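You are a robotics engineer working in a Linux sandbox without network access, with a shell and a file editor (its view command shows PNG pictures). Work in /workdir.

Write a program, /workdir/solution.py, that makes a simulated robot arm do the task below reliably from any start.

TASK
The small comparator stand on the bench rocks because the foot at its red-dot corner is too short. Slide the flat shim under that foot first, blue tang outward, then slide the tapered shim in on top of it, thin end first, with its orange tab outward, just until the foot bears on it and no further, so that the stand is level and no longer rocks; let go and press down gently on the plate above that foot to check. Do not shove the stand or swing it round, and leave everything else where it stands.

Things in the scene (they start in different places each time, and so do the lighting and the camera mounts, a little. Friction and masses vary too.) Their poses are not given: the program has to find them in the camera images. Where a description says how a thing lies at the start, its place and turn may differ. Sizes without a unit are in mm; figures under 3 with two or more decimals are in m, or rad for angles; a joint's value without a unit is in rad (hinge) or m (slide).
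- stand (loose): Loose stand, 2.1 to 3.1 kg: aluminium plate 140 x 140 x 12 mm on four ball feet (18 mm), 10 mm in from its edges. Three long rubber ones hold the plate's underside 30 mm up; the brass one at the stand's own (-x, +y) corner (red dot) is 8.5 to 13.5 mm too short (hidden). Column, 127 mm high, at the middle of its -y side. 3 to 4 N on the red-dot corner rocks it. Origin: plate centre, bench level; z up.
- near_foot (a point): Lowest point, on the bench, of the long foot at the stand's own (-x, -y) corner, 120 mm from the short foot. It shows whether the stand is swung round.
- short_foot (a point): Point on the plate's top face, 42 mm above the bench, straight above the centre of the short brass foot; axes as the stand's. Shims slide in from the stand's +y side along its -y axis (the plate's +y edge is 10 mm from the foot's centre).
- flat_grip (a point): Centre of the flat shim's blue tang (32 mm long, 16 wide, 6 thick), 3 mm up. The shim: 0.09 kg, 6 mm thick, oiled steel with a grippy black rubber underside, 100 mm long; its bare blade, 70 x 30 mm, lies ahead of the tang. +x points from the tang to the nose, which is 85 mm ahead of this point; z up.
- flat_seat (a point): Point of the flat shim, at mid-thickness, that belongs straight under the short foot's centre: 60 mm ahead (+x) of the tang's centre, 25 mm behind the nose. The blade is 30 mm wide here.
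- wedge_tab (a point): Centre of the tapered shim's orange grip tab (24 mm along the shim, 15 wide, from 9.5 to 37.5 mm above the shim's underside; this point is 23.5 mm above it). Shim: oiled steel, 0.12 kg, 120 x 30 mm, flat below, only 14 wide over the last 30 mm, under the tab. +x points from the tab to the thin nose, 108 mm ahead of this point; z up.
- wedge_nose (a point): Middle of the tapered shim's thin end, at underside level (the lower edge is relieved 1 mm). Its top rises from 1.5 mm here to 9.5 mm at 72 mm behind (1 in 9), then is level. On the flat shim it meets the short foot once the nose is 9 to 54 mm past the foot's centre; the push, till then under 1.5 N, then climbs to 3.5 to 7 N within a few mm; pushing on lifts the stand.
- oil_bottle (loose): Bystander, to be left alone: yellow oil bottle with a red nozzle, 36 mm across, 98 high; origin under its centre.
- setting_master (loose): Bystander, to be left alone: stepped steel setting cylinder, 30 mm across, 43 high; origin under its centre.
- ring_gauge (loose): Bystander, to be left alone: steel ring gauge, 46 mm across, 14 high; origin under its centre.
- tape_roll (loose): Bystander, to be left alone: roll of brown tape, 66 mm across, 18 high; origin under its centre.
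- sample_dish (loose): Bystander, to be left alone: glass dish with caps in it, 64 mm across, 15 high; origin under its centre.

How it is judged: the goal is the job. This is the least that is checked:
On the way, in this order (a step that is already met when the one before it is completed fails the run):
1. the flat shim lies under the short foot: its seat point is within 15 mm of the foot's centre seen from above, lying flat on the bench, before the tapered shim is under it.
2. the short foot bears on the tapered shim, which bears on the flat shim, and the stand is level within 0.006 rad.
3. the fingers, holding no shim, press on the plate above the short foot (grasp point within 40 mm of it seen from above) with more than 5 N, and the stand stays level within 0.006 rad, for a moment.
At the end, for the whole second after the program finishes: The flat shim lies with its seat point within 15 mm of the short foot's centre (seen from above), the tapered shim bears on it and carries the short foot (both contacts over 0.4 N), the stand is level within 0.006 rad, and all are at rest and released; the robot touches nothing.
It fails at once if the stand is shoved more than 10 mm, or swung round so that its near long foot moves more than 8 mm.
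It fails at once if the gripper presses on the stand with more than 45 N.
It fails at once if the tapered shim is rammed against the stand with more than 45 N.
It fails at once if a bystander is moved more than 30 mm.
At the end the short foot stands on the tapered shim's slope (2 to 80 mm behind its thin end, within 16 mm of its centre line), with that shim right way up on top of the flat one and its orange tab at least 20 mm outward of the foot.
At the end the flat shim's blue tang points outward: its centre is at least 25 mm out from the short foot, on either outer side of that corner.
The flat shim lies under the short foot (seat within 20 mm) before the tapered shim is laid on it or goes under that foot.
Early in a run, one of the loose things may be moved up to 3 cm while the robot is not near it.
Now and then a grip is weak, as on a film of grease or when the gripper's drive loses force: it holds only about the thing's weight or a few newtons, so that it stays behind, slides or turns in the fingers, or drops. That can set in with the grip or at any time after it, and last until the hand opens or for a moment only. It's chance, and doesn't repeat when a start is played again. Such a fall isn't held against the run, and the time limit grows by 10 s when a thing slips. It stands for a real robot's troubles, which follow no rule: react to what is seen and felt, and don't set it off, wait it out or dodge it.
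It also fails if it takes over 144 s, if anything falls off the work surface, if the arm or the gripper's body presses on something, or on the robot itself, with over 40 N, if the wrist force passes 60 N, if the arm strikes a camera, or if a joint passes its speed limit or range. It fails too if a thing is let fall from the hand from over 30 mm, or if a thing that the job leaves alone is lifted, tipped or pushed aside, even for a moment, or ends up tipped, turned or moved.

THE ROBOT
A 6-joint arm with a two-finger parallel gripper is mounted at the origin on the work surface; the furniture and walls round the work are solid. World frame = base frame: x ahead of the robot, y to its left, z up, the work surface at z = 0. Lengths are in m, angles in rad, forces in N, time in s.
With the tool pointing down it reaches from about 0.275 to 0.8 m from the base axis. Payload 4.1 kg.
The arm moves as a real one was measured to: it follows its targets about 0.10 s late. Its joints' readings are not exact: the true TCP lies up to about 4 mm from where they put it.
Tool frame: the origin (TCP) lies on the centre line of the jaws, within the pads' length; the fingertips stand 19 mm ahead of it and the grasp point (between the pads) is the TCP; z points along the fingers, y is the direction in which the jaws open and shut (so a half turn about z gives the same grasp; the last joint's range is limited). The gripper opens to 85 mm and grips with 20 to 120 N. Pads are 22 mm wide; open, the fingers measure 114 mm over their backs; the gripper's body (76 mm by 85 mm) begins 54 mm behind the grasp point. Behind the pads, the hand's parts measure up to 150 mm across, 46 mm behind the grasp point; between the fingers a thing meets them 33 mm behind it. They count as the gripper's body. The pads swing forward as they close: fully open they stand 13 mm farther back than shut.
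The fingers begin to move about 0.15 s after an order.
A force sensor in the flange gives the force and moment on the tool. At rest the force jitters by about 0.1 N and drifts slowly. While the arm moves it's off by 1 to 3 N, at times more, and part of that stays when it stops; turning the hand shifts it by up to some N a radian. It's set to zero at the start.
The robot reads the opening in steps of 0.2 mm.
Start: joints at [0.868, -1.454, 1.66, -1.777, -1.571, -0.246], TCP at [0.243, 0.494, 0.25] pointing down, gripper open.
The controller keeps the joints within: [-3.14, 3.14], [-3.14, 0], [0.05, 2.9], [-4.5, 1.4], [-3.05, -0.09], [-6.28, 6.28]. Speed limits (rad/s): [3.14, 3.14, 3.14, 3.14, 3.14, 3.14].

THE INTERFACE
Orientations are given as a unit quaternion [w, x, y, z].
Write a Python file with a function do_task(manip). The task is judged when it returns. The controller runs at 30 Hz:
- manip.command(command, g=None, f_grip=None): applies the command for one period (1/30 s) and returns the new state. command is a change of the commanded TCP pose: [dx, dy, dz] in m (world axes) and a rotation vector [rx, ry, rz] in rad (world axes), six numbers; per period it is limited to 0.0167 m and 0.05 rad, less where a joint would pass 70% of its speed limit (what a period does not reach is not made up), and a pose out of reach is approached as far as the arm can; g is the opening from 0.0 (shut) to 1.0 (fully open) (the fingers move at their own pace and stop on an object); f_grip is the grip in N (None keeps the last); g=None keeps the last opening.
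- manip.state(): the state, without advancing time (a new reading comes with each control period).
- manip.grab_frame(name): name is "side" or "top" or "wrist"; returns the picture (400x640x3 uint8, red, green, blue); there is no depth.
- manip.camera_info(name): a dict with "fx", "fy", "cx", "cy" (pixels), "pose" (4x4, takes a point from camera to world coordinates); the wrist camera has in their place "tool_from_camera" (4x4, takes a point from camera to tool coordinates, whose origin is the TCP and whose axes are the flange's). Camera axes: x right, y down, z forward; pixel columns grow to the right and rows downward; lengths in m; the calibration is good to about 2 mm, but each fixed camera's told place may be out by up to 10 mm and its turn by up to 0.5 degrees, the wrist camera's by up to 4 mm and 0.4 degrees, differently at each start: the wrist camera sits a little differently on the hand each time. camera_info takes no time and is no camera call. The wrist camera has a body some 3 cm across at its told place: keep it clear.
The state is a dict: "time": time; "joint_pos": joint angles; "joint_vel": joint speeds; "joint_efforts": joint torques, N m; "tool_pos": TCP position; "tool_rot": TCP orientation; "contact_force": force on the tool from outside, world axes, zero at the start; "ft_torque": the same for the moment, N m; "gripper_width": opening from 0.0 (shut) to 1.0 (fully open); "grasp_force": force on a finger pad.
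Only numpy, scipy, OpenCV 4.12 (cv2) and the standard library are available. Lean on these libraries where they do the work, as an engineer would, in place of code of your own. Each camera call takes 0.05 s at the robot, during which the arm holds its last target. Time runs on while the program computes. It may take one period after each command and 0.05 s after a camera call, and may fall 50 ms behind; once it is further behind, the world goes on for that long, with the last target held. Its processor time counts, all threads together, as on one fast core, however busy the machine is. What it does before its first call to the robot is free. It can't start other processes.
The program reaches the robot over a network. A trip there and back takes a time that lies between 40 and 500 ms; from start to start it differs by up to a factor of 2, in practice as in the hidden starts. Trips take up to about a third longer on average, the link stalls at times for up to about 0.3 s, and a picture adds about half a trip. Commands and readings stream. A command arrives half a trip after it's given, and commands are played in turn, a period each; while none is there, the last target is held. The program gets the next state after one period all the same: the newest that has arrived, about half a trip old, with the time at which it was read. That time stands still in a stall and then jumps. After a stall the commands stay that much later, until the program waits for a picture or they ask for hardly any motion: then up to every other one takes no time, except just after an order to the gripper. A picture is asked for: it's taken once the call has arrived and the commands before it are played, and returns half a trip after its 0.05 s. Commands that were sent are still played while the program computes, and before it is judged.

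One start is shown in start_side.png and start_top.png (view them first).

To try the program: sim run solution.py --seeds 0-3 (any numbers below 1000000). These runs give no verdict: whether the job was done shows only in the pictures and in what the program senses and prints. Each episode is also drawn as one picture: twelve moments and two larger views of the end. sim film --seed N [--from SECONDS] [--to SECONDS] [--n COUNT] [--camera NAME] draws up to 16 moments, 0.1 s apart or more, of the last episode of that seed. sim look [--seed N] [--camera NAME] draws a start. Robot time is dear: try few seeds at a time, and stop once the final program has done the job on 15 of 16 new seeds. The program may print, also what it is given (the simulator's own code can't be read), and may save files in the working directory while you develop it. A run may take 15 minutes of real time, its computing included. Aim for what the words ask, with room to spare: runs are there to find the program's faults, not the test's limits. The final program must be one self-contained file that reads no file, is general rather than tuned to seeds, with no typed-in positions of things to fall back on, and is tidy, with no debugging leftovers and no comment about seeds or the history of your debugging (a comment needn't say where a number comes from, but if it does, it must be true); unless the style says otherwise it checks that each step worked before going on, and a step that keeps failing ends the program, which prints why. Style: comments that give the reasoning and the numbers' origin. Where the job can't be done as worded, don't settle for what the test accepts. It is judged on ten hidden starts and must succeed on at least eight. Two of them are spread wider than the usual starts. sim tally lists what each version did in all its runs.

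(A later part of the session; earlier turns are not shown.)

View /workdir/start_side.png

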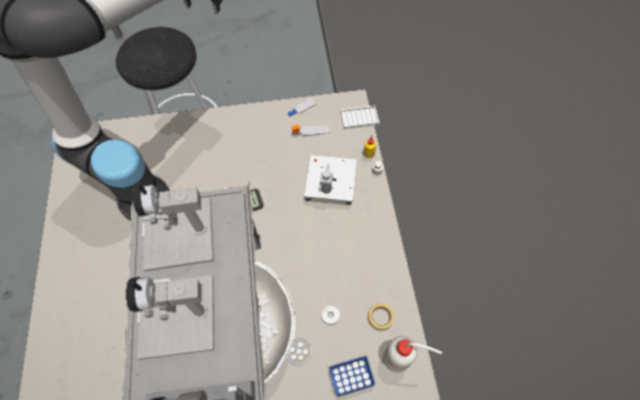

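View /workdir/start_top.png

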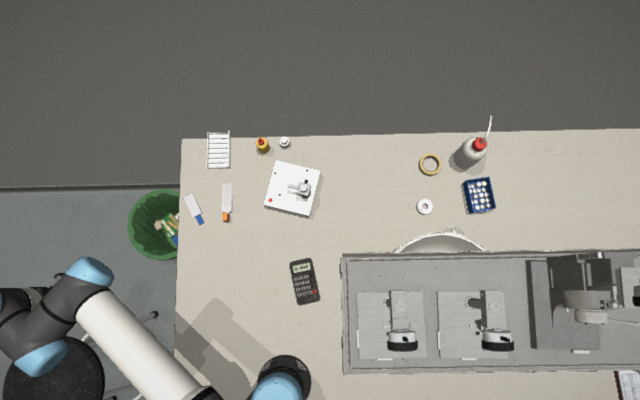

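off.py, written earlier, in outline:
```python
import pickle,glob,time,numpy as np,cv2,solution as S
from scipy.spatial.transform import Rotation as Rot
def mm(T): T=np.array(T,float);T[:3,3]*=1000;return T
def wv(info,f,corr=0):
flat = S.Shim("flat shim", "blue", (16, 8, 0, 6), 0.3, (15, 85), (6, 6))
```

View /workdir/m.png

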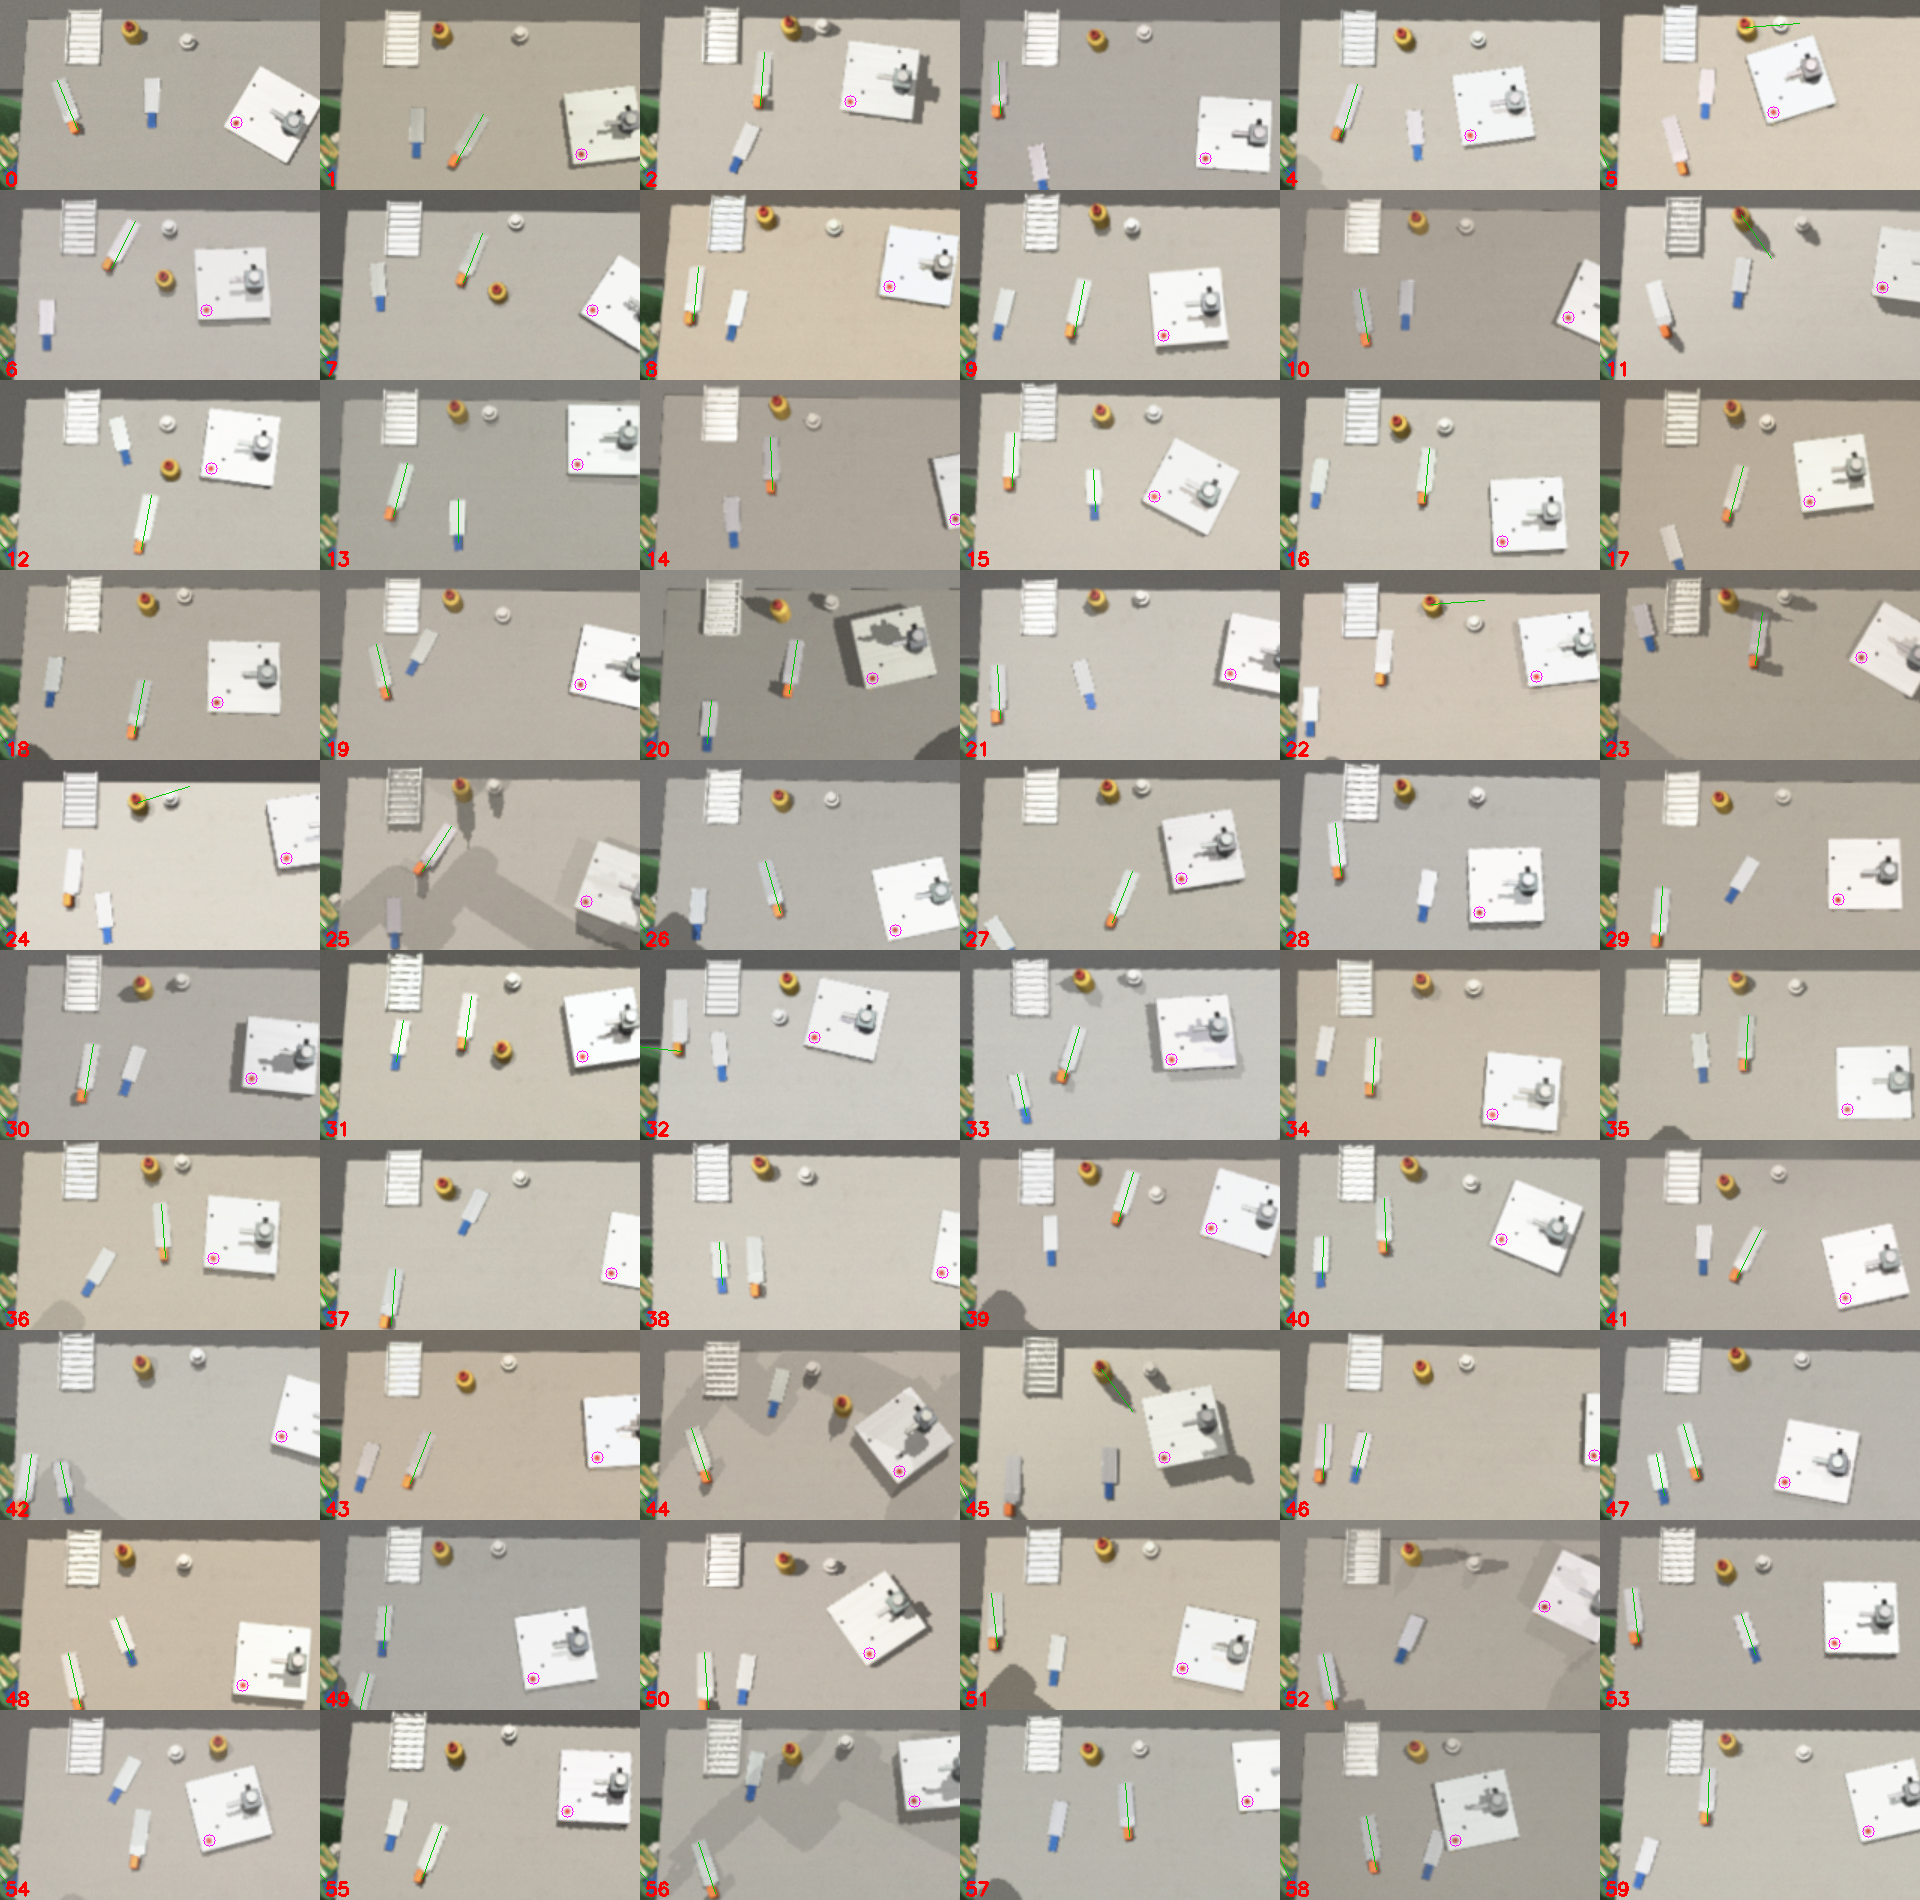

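```bash
cd /workdir; cat > o2.py <<'E'
from off import *
info,fr,log=pickle.load(open(glob.glob('d/probe3*')[0],'rb'))
for i in (3,5):
  v=wv(info,fr[i],np.array([0,3,2.7]))
  for sh in (flat,wedge):
    p,e=S.find_shim(v,sh,0);b=max(v.blobs(v.mask(sh.colour)),key=lambda b:b.area);print(p,S.handle_misfit(v,sh,b,p))
info,fr,log=pickle.load(open('d/probe2.pkl','rb'))
print(np.percentile(cv2.cvtColor(fr[3][1][335:365,75:110],cv2.COLOR_RGB2HSV).reshape(-1,3),[10,50,90],axis=0))
out=[]
for s in (0,5,8,11,14,20,22,23,24,38,44,54):
    im=cv2.imread(f'd/top/w{s}.png');v=S.View(im[...,::-1].copy(),info['top'],mm(info['top']['pose']))
    c=(slice(130,250),slice(160,300));h=v.hsv[c]
    hue=cv2.applyColorMap(np.clip(h[...,0].astype(int)*8,0,255).astype('u1'),cv2.COLORMAP_JET)*(h[...,1:2]>90)
    out.append(cv2.resize(np.vstack([hue,cv2.applyColorMap(h[...,1],cv2.COLORMAP_JET)]),None,fx=2.3,fy=2.3,interpolation=0))
    for b in v.blobs((v.hsv[...,1]>110)&(v.hsv[...,0]<35),12):
        if 190<b.centre[0]<300 and b.centre[1]<250: print(s,b.centre.round(),b.area,np.percentile(v.hsv[b.pixels[:,1],b.pixels[:,0]],[20,50,80],axis=0).T.ravel())
cv2.imwrite('m.png',np.vstack([np.hstack(out[:6]),np.hstack(out[6:])]))
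E
python3 o2.py
```

```text
[456.78 164.74   0.    -0.  ] [-0.62 -0.91 -1.21 -1.34 -1.27 -1.58 -1.73 -1.19 -0.47 -1.49 -1.81 -1.94 -1.79 -1.8  -1.63 -1.21]
[432.55  87.21   0.    -0.51] [-0.89 -0.48 -0.51 -0.88 -0.92 -0.58 -0.61 -0.99 -1.1  -0.52 -0.96 -1.05 -1.33 -0.88 -0.64 -0.64]
[448.98 145.75   0.     0.  ] [-1.76 -1.65 -1.43 -1.01  0.07 -0.67 -1.28 -1.34 -1.22 -1.05 -1.28 -0.96 -0.14 -0.78 -1.52 -1.76]
[433.78  87.01   0.    -0.51] [-1.08 -0.86 -0.61 -0.74 -0.74 -0.38 -0.38 -0.6  -0.67 -0.59 -0.6  -0.67 -1.   -0.51 -0.29 -0.87]
[[ 21.   16.9  75. ]
 [ 23.  178.   78. ]
 [ 24.  196.  121. ]]
0 [254. 148.] 150 [ 12.8  21.   21.  139.  150.  155.2 120.  149.  187. ]
0 [216. 211.] 51 [ 11.  12.  13. 136. 158. 169. 178. 231. 249.]
5 [264. 146.] 147 [ 12.   20.   22.  138.2 149.  158.8 121.  188.  221.8]
5 [221. 239.] 46 [ 12.   14.   16.  135.  157.  162.  193.  230.5 241. ]
8 [250. 145.] 151 [ 11.  20.  21. 140. 153. 162. 120. 174. 216.]
8 [199. 212.] 54 [ 13.   16.   17.  132.  156.  163.  157.2 218.5 234.4]
11 [261. 145.] 148 [ 11.   21.   21.  136.8 151.5 156.  107.  138.  173.8]
11 [210. 221.] 49 [ 10.   11.   11.  137.2 166.  178.  150.  221.  238.4]
14 [260. 144.] 156 [ 12.  20.  21. 140. 151. 156. 140. 166. 195.]
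14 [254. 198.] 49 [ 11.   11.   12.  142.  166.  173.  170.2 215.  237. ]
20 [260. 153.] 157 [ 12.2  21.   21.  138.  149.  154.8 140.4 180.  205.4]
20 [264. 207.] 50 [ 11.   11.   12.  141.8 166.  174.  190.6 222.5 238.2]
22 [227.   0.] 13 [  0.  30.  30. 128. 128. 128.   2.   2.   2.]
22 [268. 150.] 140 [ 11.8  20.   21.  136.8 152.  159.2 120.8 179.  213. ]
22 [233. 199.] 45 [ 13.   16.   18.2 136.  152.  160.  166.8 230.  239.4]
23 [252. 146.] 155 [ 11.   20.   21.  136.  154.  159.  115.  139.  173.2]
23 [269. 187.] 50 [ 10.   10.   10.  136.2 167.  181.  161.4 204.5 228. ]
24 [259. 156.] 131 [ 11.  21.  22. 136. 148. 157. 107. 178. 215.]
24 [212. 220.] 49 [ 13.6  17.   19.  118.  149.  160.2 142.2 233.  237.8]
38 [248. 145.] 135 [ 10.   21.   21.  118.  135.  141.  121.2 171.  206.2]
38 [243. 227.] 43 [ 12.4  15.   17.  131.4 146.  150.  189.4 234.  245. ]
44 [210. 224.] 54 [ 11.   11.   12.  141.8 167.5 174.4 171.  223.5 243.8]
54 [256. 228.] 36 [ 14.   15.   16.  122.  132.  136.  209.  230.5 240. ]
```

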